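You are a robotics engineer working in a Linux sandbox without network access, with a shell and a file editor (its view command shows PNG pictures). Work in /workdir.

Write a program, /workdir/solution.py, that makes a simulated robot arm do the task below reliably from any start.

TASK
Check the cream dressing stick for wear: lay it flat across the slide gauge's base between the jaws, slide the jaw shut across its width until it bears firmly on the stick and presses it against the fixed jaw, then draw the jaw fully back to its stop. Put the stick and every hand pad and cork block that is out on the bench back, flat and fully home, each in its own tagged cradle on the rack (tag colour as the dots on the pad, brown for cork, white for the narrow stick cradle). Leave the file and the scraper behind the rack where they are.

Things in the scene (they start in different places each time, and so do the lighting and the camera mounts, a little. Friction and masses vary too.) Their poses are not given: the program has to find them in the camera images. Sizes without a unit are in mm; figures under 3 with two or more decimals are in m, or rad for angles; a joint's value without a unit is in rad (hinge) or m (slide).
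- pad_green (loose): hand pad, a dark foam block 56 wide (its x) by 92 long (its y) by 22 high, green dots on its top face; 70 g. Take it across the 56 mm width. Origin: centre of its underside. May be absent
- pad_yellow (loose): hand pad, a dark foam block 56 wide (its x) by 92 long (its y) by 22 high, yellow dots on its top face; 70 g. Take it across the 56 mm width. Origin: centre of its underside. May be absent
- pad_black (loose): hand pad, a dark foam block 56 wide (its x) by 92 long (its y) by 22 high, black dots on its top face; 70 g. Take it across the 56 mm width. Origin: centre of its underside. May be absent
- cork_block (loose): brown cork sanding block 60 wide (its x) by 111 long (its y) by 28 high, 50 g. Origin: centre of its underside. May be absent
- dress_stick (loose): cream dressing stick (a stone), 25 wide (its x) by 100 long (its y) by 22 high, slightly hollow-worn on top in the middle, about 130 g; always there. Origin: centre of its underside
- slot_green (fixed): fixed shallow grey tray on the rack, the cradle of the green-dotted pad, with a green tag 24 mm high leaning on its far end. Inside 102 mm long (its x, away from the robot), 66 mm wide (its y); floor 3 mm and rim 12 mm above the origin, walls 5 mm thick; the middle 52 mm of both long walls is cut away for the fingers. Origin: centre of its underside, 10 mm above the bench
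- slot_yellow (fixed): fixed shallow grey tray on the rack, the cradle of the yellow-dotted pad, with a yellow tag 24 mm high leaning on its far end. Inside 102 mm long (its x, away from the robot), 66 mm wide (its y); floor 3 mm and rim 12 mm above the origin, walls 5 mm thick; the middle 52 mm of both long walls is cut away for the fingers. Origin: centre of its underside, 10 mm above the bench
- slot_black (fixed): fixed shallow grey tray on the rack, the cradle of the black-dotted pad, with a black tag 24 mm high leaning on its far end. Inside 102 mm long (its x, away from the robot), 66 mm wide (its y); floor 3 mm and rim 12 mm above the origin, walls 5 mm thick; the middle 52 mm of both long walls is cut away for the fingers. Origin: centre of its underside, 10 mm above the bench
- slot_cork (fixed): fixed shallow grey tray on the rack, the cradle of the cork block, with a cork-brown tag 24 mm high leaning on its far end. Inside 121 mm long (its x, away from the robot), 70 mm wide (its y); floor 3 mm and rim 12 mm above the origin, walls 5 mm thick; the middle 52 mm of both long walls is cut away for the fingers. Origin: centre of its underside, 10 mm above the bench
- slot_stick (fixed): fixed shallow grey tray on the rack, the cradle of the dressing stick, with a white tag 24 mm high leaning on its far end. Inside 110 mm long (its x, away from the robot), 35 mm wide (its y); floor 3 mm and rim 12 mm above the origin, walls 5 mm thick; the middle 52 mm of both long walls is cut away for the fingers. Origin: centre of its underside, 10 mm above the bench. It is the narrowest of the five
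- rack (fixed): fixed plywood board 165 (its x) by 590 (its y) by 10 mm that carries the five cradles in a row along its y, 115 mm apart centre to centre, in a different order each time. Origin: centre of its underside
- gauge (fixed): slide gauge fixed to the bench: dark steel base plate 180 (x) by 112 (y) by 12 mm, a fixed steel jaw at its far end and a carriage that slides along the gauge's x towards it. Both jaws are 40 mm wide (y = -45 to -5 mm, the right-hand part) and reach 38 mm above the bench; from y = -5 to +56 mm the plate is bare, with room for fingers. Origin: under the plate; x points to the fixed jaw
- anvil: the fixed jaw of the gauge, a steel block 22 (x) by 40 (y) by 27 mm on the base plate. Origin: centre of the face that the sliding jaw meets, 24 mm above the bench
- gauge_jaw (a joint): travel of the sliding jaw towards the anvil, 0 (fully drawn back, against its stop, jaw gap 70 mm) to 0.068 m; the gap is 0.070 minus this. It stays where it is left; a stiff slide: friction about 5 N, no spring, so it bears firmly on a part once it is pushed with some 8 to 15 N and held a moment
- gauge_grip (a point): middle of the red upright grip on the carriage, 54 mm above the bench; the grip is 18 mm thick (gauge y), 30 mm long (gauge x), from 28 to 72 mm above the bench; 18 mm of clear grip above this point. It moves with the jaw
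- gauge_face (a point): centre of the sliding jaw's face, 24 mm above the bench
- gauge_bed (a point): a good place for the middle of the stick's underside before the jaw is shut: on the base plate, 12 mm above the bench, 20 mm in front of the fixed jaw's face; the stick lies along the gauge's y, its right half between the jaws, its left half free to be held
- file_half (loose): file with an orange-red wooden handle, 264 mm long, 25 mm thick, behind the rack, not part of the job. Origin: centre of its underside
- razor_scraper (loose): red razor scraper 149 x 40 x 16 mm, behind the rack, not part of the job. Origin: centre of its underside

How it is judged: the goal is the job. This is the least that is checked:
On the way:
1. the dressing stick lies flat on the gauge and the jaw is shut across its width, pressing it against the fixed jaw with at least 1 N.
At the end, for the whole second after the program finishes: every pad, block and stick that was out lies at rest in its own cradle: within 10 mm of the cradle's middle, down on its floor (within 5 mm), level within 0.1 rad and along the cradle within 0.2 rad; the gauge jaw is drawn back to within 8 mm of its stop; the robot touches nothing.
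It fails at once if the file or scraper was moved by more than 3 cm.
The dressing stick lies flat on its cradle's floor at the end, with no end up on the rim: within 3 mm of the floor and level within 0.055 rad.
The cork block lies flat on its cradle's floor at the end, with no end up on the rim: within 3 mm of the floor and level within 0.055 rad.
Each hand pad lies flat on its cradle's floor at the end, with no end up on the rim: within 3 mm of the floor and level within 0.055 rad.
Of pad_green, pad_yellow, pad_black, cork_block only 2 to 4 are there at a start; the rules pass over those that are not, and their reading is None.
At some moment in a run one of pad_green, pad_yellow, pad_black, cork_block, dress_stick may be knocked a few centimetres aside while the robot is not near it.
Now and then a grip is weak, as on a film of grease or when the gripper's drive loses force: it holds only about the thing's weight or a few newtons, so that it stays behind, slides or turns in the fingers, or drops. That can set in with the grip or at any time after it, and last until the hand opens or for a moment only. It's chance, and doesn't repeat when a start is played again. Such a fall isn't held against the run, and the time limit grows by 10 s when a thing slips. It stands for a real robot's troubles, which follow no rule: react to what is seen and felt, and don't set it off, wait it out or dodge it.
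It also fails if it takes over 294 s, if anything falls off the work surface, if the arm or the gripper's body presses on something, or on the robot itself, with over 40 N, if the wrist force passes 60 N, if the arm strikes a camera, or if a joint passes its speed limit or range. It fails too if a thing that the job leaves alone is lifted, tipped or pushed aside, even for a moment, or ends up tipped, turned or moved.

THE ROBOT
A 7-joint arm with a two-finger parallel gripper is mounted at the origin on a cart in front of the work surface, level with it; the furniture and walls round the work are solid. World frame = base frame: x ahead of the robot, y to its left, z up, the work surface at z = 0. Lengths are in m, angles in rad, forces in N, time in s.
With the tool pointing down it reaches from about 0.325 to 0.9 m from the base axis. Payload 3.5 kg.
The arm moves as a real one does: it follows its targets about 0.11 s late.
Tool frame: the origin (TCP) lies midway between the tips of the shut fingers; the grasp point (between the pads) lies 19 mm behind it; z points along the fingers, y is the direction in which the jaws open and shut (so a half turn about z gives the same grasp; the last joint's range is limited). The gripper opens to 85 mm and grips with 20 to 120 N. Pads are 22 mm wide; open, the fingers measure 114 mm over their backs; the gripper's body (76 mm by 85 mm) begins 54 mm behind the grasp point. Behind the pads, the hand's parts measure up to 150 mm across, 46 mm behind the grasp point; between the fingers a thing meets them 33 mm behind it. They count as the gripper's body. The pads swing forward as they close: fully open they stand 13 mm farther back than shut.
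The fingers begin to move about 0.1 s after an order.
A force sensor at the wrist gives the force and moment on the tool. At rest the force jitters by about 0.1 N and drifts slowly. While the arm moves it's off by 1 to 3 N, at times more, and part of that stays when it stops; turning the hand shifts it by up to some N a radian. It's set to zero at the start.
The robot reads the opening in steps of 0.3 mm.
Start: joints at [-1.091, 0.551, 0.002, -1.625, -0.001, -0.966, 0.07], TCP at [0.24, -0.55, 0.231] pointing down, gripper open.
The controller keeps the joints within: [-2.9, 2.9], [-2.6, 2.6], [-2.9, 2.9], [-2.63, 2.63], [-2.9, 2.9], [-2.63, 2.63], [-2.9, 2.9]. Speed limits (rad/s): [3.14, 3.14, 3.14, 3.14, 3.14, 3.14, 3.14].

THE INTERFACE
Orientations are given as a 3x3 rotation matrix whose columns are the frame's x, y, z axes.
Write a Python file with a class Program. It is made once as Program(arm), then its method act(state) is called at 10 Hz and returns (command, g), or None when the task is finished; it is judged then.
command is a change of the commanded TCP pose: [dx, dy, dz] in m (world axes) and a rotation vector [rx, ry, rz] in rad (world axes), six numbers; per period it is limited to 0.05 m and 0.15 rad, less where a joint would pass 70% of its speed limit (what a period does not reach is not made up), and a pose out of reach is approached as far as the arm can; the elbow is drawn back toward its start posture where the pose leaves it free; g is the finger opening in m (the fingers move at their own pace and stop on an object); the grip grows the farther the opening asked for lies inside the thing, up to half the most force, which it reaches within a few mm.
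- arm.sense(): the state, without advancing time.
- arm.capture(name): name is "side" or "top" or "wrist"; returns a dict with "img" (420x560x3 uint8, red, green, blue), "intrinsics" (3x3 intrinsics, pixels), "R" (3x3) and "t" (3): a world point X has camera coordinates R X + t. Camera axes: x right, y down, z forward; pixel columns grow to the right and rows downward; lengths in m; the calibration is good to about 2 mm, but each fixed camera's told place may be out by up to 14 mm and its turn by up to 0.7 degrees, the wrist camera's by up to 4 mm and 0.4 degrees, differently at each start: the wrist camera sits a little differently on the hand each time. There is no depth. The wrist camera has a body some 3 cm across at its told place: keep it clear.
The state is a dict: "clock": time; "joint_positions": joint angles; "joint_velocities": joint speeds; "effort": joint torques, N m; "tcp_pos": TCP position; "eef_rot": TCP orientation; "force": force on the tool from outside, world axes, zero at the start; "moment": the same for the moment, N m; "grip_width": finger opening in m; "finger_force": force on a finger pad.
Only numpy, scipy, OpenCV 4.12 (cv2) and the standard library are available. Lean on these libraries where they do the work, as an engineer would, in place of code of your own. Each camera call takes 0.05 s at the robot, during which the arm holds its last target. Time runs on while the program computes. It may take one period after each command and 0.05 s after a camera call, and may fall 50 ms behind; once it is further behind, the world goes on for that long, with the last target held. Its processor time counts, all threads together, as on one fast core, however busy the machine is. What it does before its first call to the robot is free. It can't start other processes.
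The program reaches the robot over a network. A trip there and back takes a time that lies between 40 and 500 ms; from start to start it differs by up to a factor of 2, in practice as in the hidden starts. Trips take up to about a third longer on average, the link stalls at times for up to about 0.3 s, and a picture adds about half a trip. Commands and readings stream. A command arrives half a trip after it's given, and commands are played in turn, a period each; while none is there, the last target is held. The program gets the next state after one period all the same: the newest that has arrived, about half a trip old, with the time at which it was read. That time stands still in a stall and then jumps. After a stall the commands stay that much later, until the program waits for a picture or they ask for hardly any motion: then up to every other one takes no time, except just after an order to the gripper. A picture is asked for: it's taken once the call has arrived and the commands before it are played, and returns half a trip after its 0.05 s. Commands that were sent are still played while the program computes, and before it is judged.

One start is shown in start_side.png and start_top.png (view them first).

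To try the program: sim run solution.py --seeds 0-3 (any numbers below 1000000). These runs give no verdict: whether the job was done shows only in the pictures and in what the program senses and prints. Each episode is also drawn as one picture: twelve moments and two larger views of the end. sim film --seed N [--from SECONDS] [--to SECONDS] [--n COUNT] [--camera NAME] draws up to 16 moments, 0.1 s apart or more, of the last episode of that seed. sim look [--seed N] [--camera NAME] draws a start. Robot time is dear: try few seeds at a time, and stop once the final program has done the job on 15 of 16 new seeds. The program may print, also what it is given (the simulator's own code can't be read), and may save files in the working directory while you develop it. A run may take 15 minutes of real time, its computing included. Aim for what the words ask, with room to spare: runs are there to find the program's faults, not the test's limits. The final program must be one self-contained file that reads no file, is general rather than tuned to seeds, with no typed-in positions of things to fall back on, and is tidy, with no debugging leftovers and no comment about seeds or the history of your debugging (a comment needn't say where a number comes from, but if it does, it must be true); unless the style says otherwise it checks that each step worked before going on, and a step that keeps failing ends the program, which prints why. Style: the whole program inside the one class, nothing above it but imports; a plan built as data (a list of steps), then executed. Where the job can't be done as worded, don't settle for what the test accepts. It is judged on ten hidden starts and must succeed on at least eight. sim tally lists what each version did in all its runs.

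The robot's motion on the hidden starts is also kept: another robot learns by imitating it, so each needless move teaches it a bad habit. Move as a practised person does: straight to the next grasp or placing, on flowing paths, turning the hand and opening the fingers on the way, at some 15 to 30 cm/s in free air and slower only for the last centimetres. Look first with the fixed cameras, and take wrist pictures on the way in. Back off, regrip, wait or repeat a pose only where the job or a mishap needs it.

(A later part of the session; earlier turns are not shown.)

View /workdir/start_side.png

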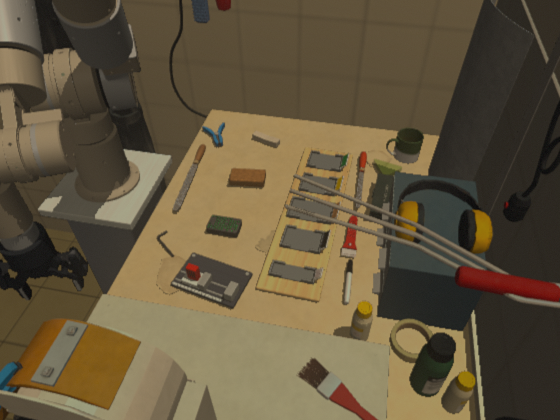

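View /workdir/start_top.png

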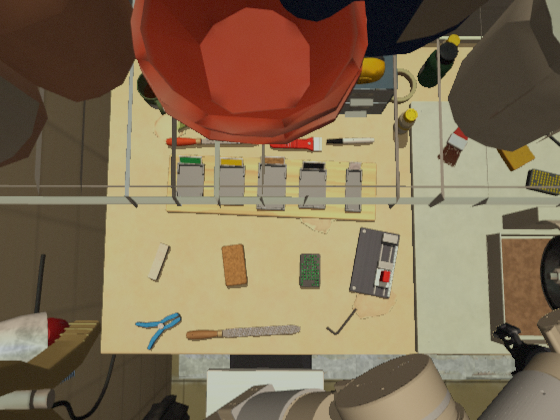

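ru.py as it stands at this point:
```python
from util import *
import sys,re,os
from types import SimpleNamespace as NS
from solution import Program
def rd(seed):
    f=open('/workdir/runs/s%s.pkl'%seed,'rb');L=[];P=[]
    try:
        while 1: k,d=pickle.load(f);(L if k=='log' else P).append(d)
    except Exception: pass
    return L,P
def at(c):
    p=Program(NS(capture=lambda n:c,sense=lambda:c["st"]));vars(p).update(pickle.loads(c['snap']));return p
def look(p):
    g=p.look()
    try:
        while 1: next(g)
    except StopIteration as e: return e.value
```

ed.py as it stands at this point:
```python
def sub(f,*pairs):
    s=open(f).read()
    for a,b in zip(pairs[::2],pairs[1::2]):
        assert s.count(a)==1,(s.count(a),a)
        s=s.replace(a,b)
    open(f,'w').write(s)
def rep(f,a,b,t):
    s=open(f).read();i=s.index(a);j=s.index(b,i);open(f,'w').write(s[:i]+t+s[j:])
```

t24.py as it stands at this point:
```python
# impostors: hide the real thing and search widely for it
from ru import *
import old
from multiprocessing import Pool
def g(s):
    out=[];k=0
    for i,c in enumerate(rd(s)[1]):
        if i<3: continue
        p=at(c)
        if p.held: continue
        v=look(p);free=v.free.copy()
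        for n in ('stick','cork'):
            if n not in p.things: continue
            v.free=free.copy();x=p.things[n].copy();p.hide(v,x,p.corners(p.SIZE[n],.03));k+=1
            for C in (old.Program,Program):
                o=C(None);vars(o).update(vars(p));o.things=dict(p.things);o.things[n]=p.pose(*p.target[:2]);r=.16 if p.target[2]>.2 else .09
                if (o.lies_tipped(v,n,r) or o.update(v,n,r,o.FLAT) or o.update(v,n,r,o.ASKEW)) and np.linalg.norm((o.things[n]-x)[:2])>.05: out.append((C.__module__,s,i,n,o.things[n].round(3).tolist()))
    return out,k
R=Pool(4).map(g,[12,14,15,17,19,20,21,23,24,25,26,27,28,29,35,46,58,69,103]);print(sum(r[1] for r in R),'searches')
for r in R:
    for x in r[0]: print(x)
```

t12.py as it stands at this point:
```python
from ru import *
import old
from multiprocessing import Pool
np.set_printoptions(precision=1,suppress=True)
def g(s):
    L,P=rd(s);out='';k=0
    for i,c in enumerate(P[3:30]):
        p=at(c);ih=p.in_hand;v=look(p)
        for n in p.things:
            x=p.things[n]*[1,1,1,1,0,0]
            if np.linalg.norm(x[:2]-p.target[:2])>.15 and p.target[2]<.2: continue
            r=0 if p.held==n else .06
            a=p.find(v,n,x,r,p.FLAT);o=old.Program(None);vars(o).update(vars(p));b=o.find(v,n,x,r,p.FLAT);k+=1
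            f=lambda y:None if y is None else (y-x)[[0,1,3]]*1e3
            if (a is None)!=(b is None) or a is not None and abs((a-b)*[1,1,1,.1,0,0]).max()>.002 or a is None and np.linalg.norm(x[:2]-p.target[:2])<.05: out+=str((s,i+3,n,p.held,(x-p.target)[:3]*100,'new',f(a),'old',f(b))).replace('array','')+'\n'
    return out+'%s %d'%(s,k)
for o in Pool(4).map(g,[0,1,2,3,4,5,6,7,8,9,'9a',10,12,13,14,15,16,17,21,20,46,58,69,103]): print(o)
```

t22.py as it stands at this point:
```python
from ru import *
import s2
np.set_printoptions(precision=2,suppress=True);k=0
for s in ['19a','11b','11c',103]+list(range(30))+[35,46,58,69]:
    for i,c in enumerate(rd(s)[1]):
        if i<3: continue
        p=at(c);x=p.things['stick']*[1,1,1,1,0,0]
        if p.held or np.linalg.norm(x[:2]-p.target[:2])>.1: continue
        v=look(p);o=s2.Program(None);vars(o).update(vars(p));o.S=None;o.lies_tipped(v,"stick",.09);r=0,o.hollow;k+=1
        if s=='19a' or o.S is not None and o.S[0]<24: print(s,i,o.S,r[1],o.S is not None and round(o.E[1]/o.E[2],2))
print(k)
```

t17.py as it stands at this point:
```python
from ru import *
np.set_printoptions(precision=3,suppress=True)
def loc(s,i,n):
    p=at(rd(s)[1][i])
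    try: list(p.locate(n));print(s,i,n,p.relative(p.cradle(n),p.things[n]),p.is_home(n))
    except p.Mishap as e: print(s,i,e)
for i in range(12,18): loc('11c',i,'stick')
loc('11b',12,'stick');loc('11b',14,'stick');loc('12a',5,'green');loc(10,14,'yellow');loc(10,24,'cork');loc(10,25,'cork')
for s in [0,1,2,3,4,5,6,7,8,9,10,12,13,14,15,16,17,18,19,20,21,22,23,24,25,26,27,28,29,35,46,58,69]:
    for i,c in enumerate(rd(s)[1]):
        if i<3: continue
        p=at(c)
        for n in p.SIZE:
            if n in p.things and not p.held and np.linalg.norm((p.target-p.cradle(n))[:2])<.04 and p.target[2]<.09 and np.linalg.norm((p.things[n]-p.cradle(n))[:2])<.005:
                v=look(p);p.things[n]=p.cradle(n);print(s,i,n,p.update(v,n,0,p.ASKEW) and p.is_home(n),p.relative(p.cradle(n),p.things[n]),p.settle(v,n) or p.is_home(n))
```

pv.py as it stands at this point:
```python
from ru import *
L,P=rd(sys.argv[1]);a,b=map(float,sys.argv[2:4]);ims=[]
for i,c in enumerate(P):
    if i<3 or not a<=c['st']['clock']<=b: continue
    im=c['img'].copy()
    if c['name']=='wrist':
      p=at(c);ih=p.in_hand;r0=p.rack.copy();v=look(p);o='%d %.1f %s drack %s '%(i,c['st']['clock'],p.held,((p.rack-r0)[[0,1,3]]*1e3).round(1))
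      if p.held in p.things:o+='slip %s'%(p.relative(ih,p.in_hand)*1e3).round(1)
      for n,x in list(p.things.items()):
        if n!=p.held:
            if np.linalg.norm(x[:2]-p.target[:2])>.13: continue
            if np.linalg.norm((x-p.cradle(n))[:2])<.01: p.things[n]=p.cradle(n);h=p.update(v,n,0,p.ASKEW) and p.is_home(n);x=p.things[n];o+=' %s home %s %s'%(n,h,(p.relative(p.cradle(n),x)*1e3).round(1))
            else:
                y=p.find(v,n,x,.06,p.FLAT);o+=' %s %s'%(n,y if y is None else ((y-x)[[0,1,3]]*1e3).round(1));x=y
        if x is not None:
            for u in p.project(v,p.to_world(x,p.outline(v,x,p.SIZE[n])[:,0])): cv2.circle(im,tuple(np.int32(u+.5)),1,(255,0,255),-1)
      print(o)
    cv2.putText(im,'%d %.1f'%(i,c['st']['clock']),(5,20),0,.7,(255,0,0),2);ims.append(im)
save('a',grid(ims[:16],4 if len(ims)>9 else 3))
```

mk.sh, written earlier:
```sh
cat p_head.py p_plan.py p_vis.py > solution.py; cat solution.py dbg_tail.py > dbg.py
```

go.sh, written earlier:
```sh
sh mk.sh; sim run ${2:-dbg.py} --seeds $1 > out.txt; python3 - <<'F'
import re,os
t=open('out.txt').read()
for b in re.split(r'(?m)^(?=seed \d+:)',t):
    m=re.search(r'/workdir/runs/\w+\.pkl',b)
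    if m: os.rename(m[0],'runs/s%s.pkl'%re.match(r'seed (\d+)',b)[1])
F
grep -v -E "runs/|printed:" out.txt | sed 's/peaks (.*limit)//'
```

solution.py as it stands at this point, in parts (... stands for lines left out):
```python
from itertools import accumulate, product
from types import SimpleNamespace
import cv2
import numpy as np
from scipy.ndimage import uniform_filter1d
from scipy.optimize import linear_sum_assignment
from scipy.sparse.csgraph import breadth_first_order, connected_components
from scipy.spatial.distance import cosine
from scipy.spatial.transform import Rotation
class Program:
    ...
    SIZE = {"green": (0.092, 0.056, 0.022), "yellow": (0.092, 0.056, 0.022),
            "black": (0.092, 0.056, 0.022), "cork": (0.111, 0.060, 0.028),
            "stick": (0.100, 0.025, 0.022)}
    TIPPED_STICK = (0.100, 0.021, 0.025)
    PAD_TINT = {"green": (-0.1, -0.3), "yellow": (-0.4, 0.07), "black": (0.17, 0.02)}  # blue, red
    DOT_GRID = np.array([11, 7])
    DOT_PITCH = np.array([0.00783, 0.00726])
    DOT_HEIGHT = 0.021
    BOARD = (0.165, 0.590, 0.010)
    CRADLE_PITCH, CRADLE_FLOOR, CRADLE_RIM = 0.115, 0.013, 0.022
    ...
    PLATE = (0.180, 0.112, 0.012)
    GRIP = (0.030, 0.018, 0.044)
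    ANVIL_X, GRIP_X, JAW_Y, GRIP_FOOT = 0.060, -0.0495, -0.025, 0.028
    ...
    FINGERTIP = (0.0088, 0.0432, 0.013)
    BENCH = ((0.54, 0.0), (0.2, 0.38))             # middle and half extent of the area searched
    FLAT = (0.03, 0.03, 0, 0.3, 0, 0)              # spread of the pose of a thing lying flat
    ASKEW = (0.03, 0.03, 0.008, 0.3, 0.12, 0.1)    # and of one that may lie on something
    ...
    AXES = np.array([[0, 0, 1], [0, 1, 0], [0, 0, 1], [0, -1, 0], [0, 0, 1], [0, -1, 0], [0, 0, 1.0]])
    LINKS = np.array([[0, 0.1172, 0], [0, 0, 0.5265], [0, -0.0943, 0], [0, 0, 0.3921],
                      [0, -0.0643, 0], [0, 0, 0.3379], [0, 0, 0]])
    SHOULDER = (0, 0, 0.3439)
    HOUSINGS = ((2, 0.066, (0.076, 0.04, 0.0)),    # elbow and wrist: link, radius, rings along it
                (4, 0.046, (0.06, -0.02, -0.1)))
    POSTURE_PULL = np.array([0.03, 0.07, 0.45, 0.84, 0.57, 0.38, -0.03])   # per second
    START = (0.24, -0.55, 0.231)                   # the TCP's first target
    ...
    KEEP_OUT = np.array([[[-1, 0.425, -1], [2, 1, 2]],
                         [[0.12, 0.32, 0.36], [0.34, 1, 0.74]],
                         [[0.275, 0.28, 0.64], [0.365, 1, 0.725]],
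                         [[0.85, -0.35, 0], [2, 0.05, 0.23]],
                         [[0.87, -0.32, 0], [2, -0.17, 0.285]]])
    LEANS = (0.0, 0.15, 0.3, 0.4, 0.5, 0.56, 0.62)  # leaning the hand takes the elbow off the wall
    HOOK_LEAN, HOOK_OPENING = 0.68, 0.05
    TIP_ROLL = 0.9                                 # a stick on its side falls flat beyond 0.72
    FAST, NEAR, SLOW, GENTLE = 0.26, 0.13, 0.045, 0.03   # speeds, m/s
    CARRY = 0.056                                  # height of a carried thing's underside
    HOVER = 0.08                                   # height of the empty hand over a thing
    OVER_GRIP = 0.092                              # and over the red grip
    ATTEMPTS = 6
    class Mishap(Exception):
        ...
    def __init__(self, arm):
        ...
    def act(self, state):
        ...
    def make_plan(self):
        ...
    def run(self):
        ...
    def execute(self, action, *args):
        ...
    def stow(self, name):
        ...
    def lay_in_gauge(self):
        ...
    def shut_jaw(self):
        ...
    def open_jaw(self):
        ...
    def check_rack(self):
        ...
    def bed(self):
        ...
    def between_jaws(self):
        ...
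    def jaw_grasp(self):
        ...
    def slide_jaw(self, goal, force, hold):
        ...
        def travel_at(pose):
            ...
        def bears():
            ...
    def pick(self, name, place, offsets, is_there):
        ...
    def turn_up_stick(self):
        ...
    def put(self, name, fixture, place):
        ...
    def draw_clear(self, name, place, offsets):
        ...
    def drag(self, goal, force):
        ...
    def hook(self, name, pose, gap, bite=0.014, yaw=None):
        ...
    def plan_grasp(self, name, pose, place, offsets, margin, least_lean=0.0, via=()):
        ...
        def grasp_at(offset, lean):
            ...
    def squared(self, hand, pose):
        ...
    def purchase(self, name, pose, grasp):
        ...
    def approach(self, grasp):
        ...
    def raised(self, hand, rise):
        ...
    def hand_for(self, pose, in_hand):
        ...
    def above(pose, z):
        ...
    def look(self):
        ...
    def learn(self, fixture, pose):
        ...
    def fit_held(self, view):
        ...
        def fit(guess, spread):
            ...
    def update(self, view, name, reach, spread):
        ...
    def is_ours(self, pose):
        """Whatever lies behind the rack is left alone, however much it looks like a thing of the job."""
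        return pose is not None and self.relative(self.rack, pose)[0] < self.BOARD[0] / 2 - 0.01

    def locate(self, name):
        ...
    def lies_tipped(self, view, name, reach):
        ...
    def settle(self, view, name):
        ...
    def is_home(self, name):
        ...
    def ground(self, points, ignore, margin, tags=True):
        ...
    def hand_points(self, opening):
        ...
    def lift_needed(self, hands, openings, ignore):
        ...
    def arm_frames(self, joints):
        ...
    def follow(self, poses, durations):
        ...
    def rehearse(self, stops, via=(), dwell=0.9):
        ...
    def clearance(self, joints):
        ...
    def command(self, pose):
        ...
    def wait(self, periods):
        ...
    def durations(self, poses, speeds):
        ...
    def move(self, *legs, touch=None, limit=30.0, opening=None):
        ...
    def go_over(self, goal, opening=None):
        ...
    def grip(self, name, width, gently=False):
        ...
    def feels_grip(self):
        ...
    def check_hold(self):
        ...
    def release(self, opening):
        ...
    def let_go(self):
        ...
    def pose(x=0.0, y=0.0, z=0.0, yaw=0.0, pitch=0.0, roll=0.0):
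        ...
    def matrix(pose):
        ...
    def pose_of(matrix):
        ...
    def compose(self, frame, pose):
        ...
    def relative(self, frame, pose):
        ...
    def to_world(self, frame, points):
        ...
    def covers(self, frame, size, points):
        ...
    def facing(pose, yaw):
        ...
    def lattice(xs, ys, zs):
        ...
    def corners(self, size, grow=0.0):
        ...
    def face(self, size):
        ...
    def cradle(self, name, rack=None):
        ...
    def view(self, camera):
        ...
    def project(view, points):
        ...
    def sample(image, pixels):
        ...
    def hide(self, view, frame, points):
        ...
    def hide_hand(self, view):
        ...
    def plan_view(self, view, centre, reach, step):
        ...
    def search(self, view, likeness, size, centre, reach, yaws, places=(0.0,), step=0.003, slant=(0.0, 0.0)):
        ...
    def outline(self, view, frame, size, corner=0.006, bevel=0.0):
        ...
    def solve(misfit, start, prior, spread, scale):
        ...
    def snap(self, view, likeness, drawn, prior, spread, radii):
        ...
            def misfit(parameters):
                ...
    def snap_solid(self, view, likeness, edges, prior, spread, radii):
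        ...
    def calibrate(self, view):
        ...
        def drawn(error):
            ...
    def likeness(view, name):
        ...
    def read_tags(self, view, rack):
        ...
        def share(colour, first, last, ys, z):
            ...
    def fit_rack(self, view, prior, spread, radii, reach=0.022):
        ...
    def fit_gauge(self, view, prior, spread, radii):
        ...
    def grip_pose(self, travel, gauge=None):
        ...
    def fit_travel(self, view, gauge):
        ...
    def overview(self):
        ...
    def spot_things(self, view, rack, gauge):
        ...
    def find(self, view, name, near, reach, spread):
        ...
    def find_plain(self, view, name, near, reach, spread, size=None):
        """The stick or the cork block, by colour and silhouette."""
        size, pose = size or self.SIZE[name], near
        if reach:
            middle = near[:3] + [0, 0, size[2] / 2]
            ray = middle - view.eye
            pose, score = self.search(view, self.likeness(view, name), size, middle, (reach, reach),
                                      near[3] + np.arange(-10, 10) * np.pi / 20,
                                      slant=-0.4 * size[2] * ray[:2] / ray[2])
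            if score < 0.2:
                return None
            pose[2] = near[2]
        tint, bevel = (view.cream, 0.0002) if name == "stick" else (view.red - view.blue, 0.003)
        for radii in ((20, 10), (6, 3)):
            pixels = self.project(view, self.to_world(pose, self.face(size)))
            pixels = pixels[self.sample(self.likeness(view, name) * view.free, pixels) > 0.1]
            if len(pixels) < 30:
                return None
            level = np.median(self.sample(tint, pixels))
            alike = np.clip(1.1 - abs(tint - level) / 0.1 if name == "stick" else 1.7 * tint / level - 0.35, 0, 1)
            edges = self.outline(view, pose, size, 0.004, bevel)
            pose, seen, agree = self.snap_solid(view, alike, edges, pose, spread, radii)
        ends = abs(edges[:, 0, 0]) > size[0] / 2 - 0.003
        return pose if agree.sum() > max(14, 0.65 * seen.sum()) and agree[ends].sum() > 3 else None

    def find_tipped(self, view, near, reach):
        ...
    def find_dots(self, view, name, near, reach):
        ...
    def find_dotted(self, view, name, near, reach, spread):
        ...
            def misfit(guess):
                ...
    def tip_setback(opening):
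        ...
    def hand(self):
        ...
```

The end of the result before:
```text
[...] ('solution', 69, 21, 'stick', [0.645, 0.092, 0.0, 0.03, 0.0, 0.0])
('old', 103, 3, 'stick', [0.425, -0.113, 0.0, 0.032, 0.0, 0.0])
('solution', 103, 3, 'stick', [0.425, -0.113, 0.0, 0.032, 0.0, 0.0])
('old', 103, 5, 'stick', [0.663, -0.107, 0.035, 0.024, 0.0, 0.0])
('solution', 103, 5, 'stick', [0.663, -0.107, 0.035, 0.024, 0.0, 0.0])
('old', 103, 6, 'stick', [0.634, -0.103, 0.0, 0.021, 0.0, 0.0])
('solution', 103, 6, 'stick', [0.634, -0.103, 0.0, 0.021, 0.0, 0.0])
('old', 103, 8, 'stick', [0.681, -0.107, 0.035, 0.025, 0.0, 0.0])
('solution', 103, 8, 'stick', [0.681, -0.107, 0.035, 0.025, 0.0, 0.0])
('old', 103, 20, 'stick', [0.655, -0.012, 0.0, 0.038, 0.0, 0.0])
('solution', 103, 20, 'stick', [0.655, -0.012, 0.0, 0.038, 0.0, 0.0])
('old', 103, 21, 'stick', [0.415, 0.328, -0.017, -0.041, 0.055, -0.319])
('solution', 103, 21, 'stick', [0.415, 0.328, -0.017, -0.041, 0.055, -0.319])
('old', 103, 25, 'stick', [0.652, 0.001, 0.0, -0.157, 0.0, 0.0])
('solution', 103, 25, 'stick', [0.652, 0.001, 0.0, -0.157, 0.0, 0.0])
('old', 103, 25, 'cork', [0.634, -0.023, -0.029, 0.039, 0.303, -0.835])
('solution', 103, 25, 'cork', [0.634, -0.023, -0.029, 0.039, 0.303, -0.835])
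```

```bash
cd /workdir && export OMP_NUM_THREADS=1; cat > t25.py <<'E'
from ru import *
from multiprocessing import Pool
np.set_printoptions(precision=2,suppress=True,linewidth=200)
def ft(p,v,x):
    sz=p.SIZE['stick'];px=p.project(v,p.to_world(x,p.face(sz)));px=px[p.sample(v.free,px)>.99]
    e=p.outline(v,x,sz)[:,0];a,b=(p.project(v,p.to_world(x,e*f)) for f in ([.9,.6,1],[1.1,1.4,1]));ok=p.sample(v.free,b)>.99
    return np.mean(p.sample(p.likeness(v,'stick'),px)>.1),np.percentile((p.sample(v.light,a)-p.sample(v.light,b))[ok],75),np.percentile(p.sample(v.light,px),80),x[2]*100
def g(s):
    T=[];F=[]
    for i,c in enumerate(rd(s)[1]):
        if i<3: continue
        p=at(c);v=look(p);n='stick';x=p.things[n].copy()
        if np.linalg.norm((x-p.target)[:2])<.08 or p.target[2]>.2:
            y=p.find(v,n,x,0,p.FLAT)
            if y is not None and np.linalg.norm((y-x)[:2])<.02: T.append(ft(p,v,y))
        if p.held: continue
        p.hide(v,x,p.corners(p.SIZE[n],.03));p.things[n]=p.pose(*p.target[:2]);r=.16 if p.target[2]>.2 else .09
        if (p.lies_tipped(v,n,r) or p.update(v,n,r,p.FLAT) or p.update(v,n,r,p.ASKEW)) and np.linalg.norm((p.things[n]-x)[:2])>.05: F.append(ft(p,v,p.things[n]))
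    return T,F
R=Pool(4).map(g,list(range(10))+[12,14,15,17,18,19,20,21,23,24,25,26,27,28,29,35,46,58,69,103]);T,F=(np.array(sum([r[k] for r in R],[])) for k in (0,1))
print(len(T),len(F));print(np.sort(T,0)[:8].T);print(F[np.argsort(-F[:,0])])
E
python3 t25.py
```

```text
230 59
[[ 0.88  0.96  1.    1.    1.    1.    1.    1.  ]
 [ 0.    0.01  0.01  0.02  0.03  0.03  0.03  0.03]
 [-0.69 -0.63 -0.63 -0.61 -0.6  -0.59 -0.57 -0.57]
 [ 0.    0.    0.    0.    0.    0.    0.    0.  ]]
[[ 1.    0.28 -0.54 -8.97]
 [ 1.   -0.   -0.71 -2.01]
 [ 1.   -0.18 -0.74 -1.75]
 [ 1.   -0.36 -0.63 -1.67]
 [ 0.94 -0.29 -0.98 -4.  ]
 [ 0.93  0.17 -1.04 -2.37]
 [ 0.85  0.23  0.18 -5.76]
 [ 0.84 -0.25 -0.39 -0.09]
 [ 0.84  0.39 -0.56 -5.69]
 [ 0.84 -0.03 -0.77  0.  ]
 [ 0.74 -0.16 -0.35 -1.6 ]
 [ 0.72 -0.02 -0.74  3.5 ]
 [ 0.71  0.01 -0.8   0.  ]
 [ 0.68  0.19 -0.1   0.  ]
 [ 0.67 -0.   -0.66  0.  ]
 [ 0.67 -0.03 -1.01  0.  ]
 [ 0.62  0.01 -0.88  0.  ]
 [ 0.62  1.65  0.08  1.2 ]
 [ 0.61 -0.04 -0.5  -2.51]
 [ 0.6   1.13  0.2   1.2 ]
 [ 0.59  0.01 -0.83  0.  ]
 [ 0.57  0.03 -0.54  0.  ]
 [ 0.57  0.02 -0.86  3.5 ]
 [ 0.57 -0.02 -0.79 -1.68]
 [ 0.56 -0.12 -0.71  0.  ]
 [ 0.56 -0.11 -0.94 -1.71]
 [ 0.56  0.   -1.1  -0.98]
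 [ 0.56  0.19 -0.92  0.  ]
 [ 0.55  0.12 -0.36  0.  ]
 [ 0.54 -0.16 -0.38 -3.48]
 [ 0.54 -0.   -0.44  3.5 ]
 [ 0.53 -0.01 -0.69  0.  ]
 [ 0.52 -0.   -0.42  0.  ]
 [ 0.49  0.35  0.07  1.2 ]
 [ 0.48  0.04 -0.53  0.  ]
 [ 0.48  0.05 -0.44 -6.  ]
 [ 0.47  0.04 -0.76  0.  ]
 [ 0.42  0.21 -0.98  0.  ]
 [ 0.42  0.64  0.14  1.2 ]
 [ 0.4   0.39  0.05  0.  ]
 [ 0.4   0.09 -0.35  0.  ]
 [ 0.4   0.18 -0.14  0.  ]
 [ 0.39  0.07  0.04  0.  ]
 [ 0.39  0.49 -0.1   0.  ]
 [ 0.38  0.32 -0.39  0.  ]
 [ 0.37  0.11 -0.54  0.  ]
 [ 0.37 -0.11 -0.16  3.35]
 [ 0.36  0.16 -0.12  0.  ]
 [ 0.35  0.24 -0.79  2.65]
 [ 0.33  0.4  -0.12  0.  ]
 [ 0.33  0.3  -0.52  0.  ]
 [ 0.32  0.26 -0.64  0.72]
 [ 0.32  0.36 -0.57  0.12]
 [ 0.31  0.74 -0.15  0.  ]
 [ 0.3  -0.04 -0.76  1.1 ]
 [ 0.24  0.38 -0.72  0.67]
 [ 0.19 -0.04 -0.46 -0.45]
 [ 0.17 -0.07 -0.63 -0.79]
 [ 0.14  0.3  -1.    0.84]]
```

```bash
cd /workdir && export OMP_NUM_THREADS=1; cat > e21.py <<'E'
from ed import *
sub('p_vis.py','''        ends = abs(edges[:, 0, 0]) > size[0] / 2 - 0.003
''','''        pixels = self.project(view, self.to_world(pose, self.face(size)))
        matching = self.sample(self.likeness(view, name), pixels)[self.sample(view.free, pixels) > 0.99] > 0.1
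        if name == "stick" and matching.sum() < 0.85 * len(matching):   # shiny grey parts are cream in patches
            return None
        ends = abs(edges[:, 0, 0]) > size[0] / 2 - 0.003
''')
sub('p_plan.py','''        """Whatever lies behind the rack is left alone, however much it looks like a thing of the job."""
        return pose is not None and ''','''        """A match that lies under the bench or behind the rack is no thing of the job."""
        return pose is not None and pose[2] > -0.012 and ''')
E
python3 e21.py; sh mk.sh; awk 'length>120' solution.py; python3 t24.py | grep -v "'old'"; python3 t12.py | grep new | grep -v "None, 'old', None"; python3 t22.py | grep -c "19a.*1. .*0.  \]"; python3 t17.py | head -8; cat dbg.py tip_tail.py > tip.py; sh go.sh 13,16 tip.py | grep -v drawn
```

```text
497 searches
11
11c 12 stick [-0.001 -0.002  0.009 -0.058  0.     0.   ] False
11c 13 stick [ 0.015 -0.001  0.009 -0.038  0.     0.   ] False
11c 14 stick [ 0.001 -0.002  0.009 -0.058  0.     0.   ] False
11c 15 stick [ 0.015 -0.001  0.009 -0.037  0.     0.   ] False
11c 16 stick [-0.001 -0.005  0.005 -0.031 -0.093 -0.269] False
11c 17 stick [-0.001  0.003  0.003 -0.026 -0.013  0.327] False
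11b 12 stick [-0.001 -0.003  0.009 -0.063  0.     0.   ] False
11b 14 stick [-0.004 -0.004 -0.002  0.009 -0.023 -0.008] True
seed 13: ran (51.37 s, 0.44 s of it while the program computed)
  : {'wrist_N': 22.96, 'joint_speed': 0.45}
    k 2
    11.3 s, lay_in_gauge: TEST tipped
    26.0 s, lay_in_gauge: it lay on its side and had to be turned up
    The jaw bears on the stick at a gap of about 25 mm.
    Done: the stick is gauged and everything is in its cradle.
seed 16: ran (52.83 s, 0.47 s of it while the program computed)
  : {'wrist_N': 19.37, 'joint_speed': 0.45}
    k 3
    The jaw bears on the stick at a gap of about 25 mm.
    25.3 s, stow stick: TEST tipped
    40.1 s, stow stick: it lay on its side and had to be turned up
    Done: the stick is gauged and everything is in its cradle.
2 run
Traceback (most recent call last):
  File "/workdir/t17.py", line 8, in <module>
    loc('11b',12,'stick');loc('11b',14,'stick');loc('12a',5,'green');loc(10,14,'yellow');loc(10,24,'cork');loc(10,25,'cork')
                                                                     ~~~^^^^^^^^^^^^^^^^
  File "/workdir/t17.py", line 4, in loc
    p=at(rd(s)[1][i])
         ~~~~~~~~^^^
IndexError: list index out of range
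```

```bash
cd /workdir && export OMP_NUM_THREADS=1; sh go.sh 300-307 solution.py | grep -v drawn; cp out.txt final2.txt; md5sum solution.py
```

```text
seed 300: ran (74.71 s, 1.23 s of it while the program computed)
  : {'wrist_N': 18.76, 'joint_speed': 0.36}
    13.7 s, stow cork: it slipped from the fingers
    The jaw bears on the stick at a gap of about 25 mm.
    Done: the stick is gauged and everything is in its cradle.
seed 301: ran (93.04 s, 2.61 s of it while the program computed)
  : {'wrist_N': 25.89, 'joint_speed': 0.36}
    The jaw bears on the stick at a gap of about 25 mm.
    60.0 s, stow stick: it is not fully home
    65.5 s, stow stick: the hand struck something
    73.1 s, stow stick: it is not fully home
    80.0 s, stow stick: it is not fully home
    84.3 s, stow stick: it slipped from the fingers
    91.7 s, stow stick: it is not fully home
    Giving up: stow stick failed 6 times
seed 302: ran (63.2 s, 1.02 s of it while the program computed)
  : {'wrist_N': 20.91, 'joint_speed': 0.33}
    The jaw bears on the stick at a gap of about 25 mm.
    28.4 s, stow black: it slipped from the fingers
    Done: the stick is gauged and everything is in its cradle.
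seed 303: ran (46.38 s, 0.77 s of it while the program computed)
  : {'wrist_N': 20.84, 'joint_speed': 0.34}
    The jaw bears on the stick at a gap of about 25 mm.
    Done: the stick is gauged and everything is in its cradle.
seed 304: ran (52.39 s, 1.22 s of it while the program computed)
  : {'wrist_N': 18.24, 'joint_speed': 0.38}
    The jaw bears on the stick at a gap of about 25 mm.
    41.1 s, stow stick: it slipped from the fingers
    Done: the stick is gauged and everything is in its cradle.
seed 305: ran (63.31 s, 1.36 s of it while the program computed)
  : {'wrist_N': 19.77, 'joint_speed': 0.36}
    The jaw bears on the stick at a gap of about 25 mm.
    Done: the stick is gauged and everything is in its cradle.
seed 306: ran (71.16 s, 1.67 s of it while the program computed)
  : {'wrist_N': 21.22, 'joint_speed': 0.34}
    The jaw bears on the stick at a gap of about 25 mm.
    Done: the stick is gauged and everything is in its cradle.
seed 307: ran (47.46 s, 0.92 s of it while the program computed)
  : {'wrist_N': 18.95, 'joint_speed': 0.35}
    The jaw bears on the stick at a gap of about 25 mm.
    Done: the stick is gauged and everything is in its cradle.
8 run
c0e6121c3aac9d14de60b2e7b51d8fbb  solution.py
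```

```bash
cd /workdir && export OMP_NUM_THREADS=1; a=$(sim film --seed 301 --from 53 --to 60.5 --n 12 --camera wrist | cut -d' ' -f2); b=$(sim film --seed 301 --from 62 --to 92 --n 16 --camera wrist | cut -d' ' -f2); python3 -c "
import cv2,numpy as n;cv2.imwrite('pics/b.png',cv2.resize(n.vstack([cv2.imread('$a'),cv2.imread('$b')]),None,fx=1.35,fy=1.35,interpolation=2))"; sh go.sh 301; python3 pv.py 301 50 95 | cut -c1-260
```

View /workdir/pics/b.png

```text
seed 301: ran (103.66 s, 2.73 s of it while the program computed)
  : {'wrist_N': 33.87, 'joint_speed': 0.4}
    The jaw bears on the stick at a gap of about 25 mm.
    59.9 s, stow stick: it is not fully home
    70.0 s, stow stick: it is not fully home
    77.6 s, stow stick: it is not fully home
    84.8 s, stow stick: it is not fully home
    91.7 s, stow stick: it is not fully home
    102.3 s, stow stick: it is not fully home
    Giving up: stow stick failed 6 times
seed 301 drawn, picture: /workdir/pics/film_165_301.png
1 run
17 52.8 None drack [-0.3 -0.8 -0.6]  stick [6.1 0.2 8. ]
18 57.4 stick drack [-3.4  2.1 -0.9] slip [   3.2   -1.6    5.8    0.  -103.4    0. ] yellow home True [ 0.4 -0.3 -0.   5.5  1.1 -1.7]
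19 59.8 None drack [ 1.   0.1 -1.1]  yellow home True [-1.1 -0.6 -0.4  5.7  3.1 -1.7] stick home False [ -15.5   -0.1   19.5  -64.3 -661.6    6.5]
20 60.6 None drack [-1.7  0.2  0.5]  yellow home True [ 0.5 -0.7 -0.4  4.7  2.2 -0.9] stick home False [ 0.  0.  0. -0.  0.  0.]
21 62.2 None drack [ 2.   0.  -0.5]  black home True [-0.5  0.2 -2.   1.  29.2 11.5] yellow home True [ 0.  -0.  -1.2  9.6 10.4 -7.1]
22 63.8 None drack [-2.2  0.   0.9]  yellow home True [ 0.9 -0.5 -0.2  6.   1.  -1.2] stick home False [ 0.  0.  0. -0.  0.  0.]
23 67.7 stick drack [ 0.6 -0.2  0.3] slip [  -1.5   -1.4    1.5    0.  -127.7    0. ] yellow home True [ 0.7 -0.2  0.1  5.3 -0.  -1.1]
24 69.8 None drack [-0.4 -0.  -0.2]  yellow home True [ 0.9 -0.3  0.1  4.8  1.4  0.5] stick home False [   0.3   -0.2   30.5  -88.8 -381.6  -39.7]
25 70.7 None drack [ 0.   0.2 -0.1]  yellow home True [ 0.6 -0.5 -0.3  5.6  1.5 -3.1] stick home False [ 0.  0.  0. -0.  0.  0.]
26 75.2 stick drack [-0.8 -0.2  0.3] slip [0. 0. 0. 0. 0. 0.] yellow home True [ 1.7 -0.3  0.1  6.9  0.6 -4.6]
27 77.4 None drack [ 0.  -0.1 -0.6]  yellow home True [ 1.2 -0.6 -0.2  6.1  2.5 -4.5] stick home False [0. 0. 0. 0. 0. 0.]
28 78.4 None drack [0.7 0.2 0.4]  yellow home True [ 0.6 -0.5 -0.3  5.4  1.3 -4.1] stick home False [ 0.  0.  0. -0.  0.  0.]
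29 82.5 stick drack [ 0.3 -0.   0.1] slip [  9.8  -1.8   5.2   0.  -74.2   0. ] yellow home True [ 0.4 -0.5 -0.3  3.3  2.7  0.1]
30 84.7 None drack [ 0.  -0.2 -0.4]  yellow home True [ 0.4 -0.4 -0.1  4.5  2.9  0.3] stick home False [ 0.  0.  0. -0.  0.  0.]
31 85.4 None drack [-0.4  0.2  0. ]  yellow home True [ 0.5 -0.6 -0.4  5.2  1.3 -1.9] stick home False [ 0.  0.  0. -0.  0.  0.]
32 89.3 stick drack [ 0.3 -0.3  0.2] slip [  16.2   -2.6   -2.6    0.  -236.4    0. ] yellow home True [ 0.5 -0.3 -0.1  7.2  1.4 -4.5]
33 91.6 None drack [ 1.6  0.  -0.5]  yellow home True [-1.1 -0.4 -0.1  5.6  3.3 -0.8] stick home False [70.7 -0.7 50.  -9.1 12.3 62.9]
34 92.5 None drack [-1.9  0.2  0.5]  yellow home True [ 0.9 -0.3  0.   5.8  0.7 -1.3] stick home False [ 0.  0.  0. -0.  0.  0.]
35 94.1 None drack [ 2.1  0.  -1.1]  black home True [-0.6  0.3 -2.   0.4 34.4  9.9] yellow home True [ 0.   0.2 -1.1  8.5  6.7  1.2]
```

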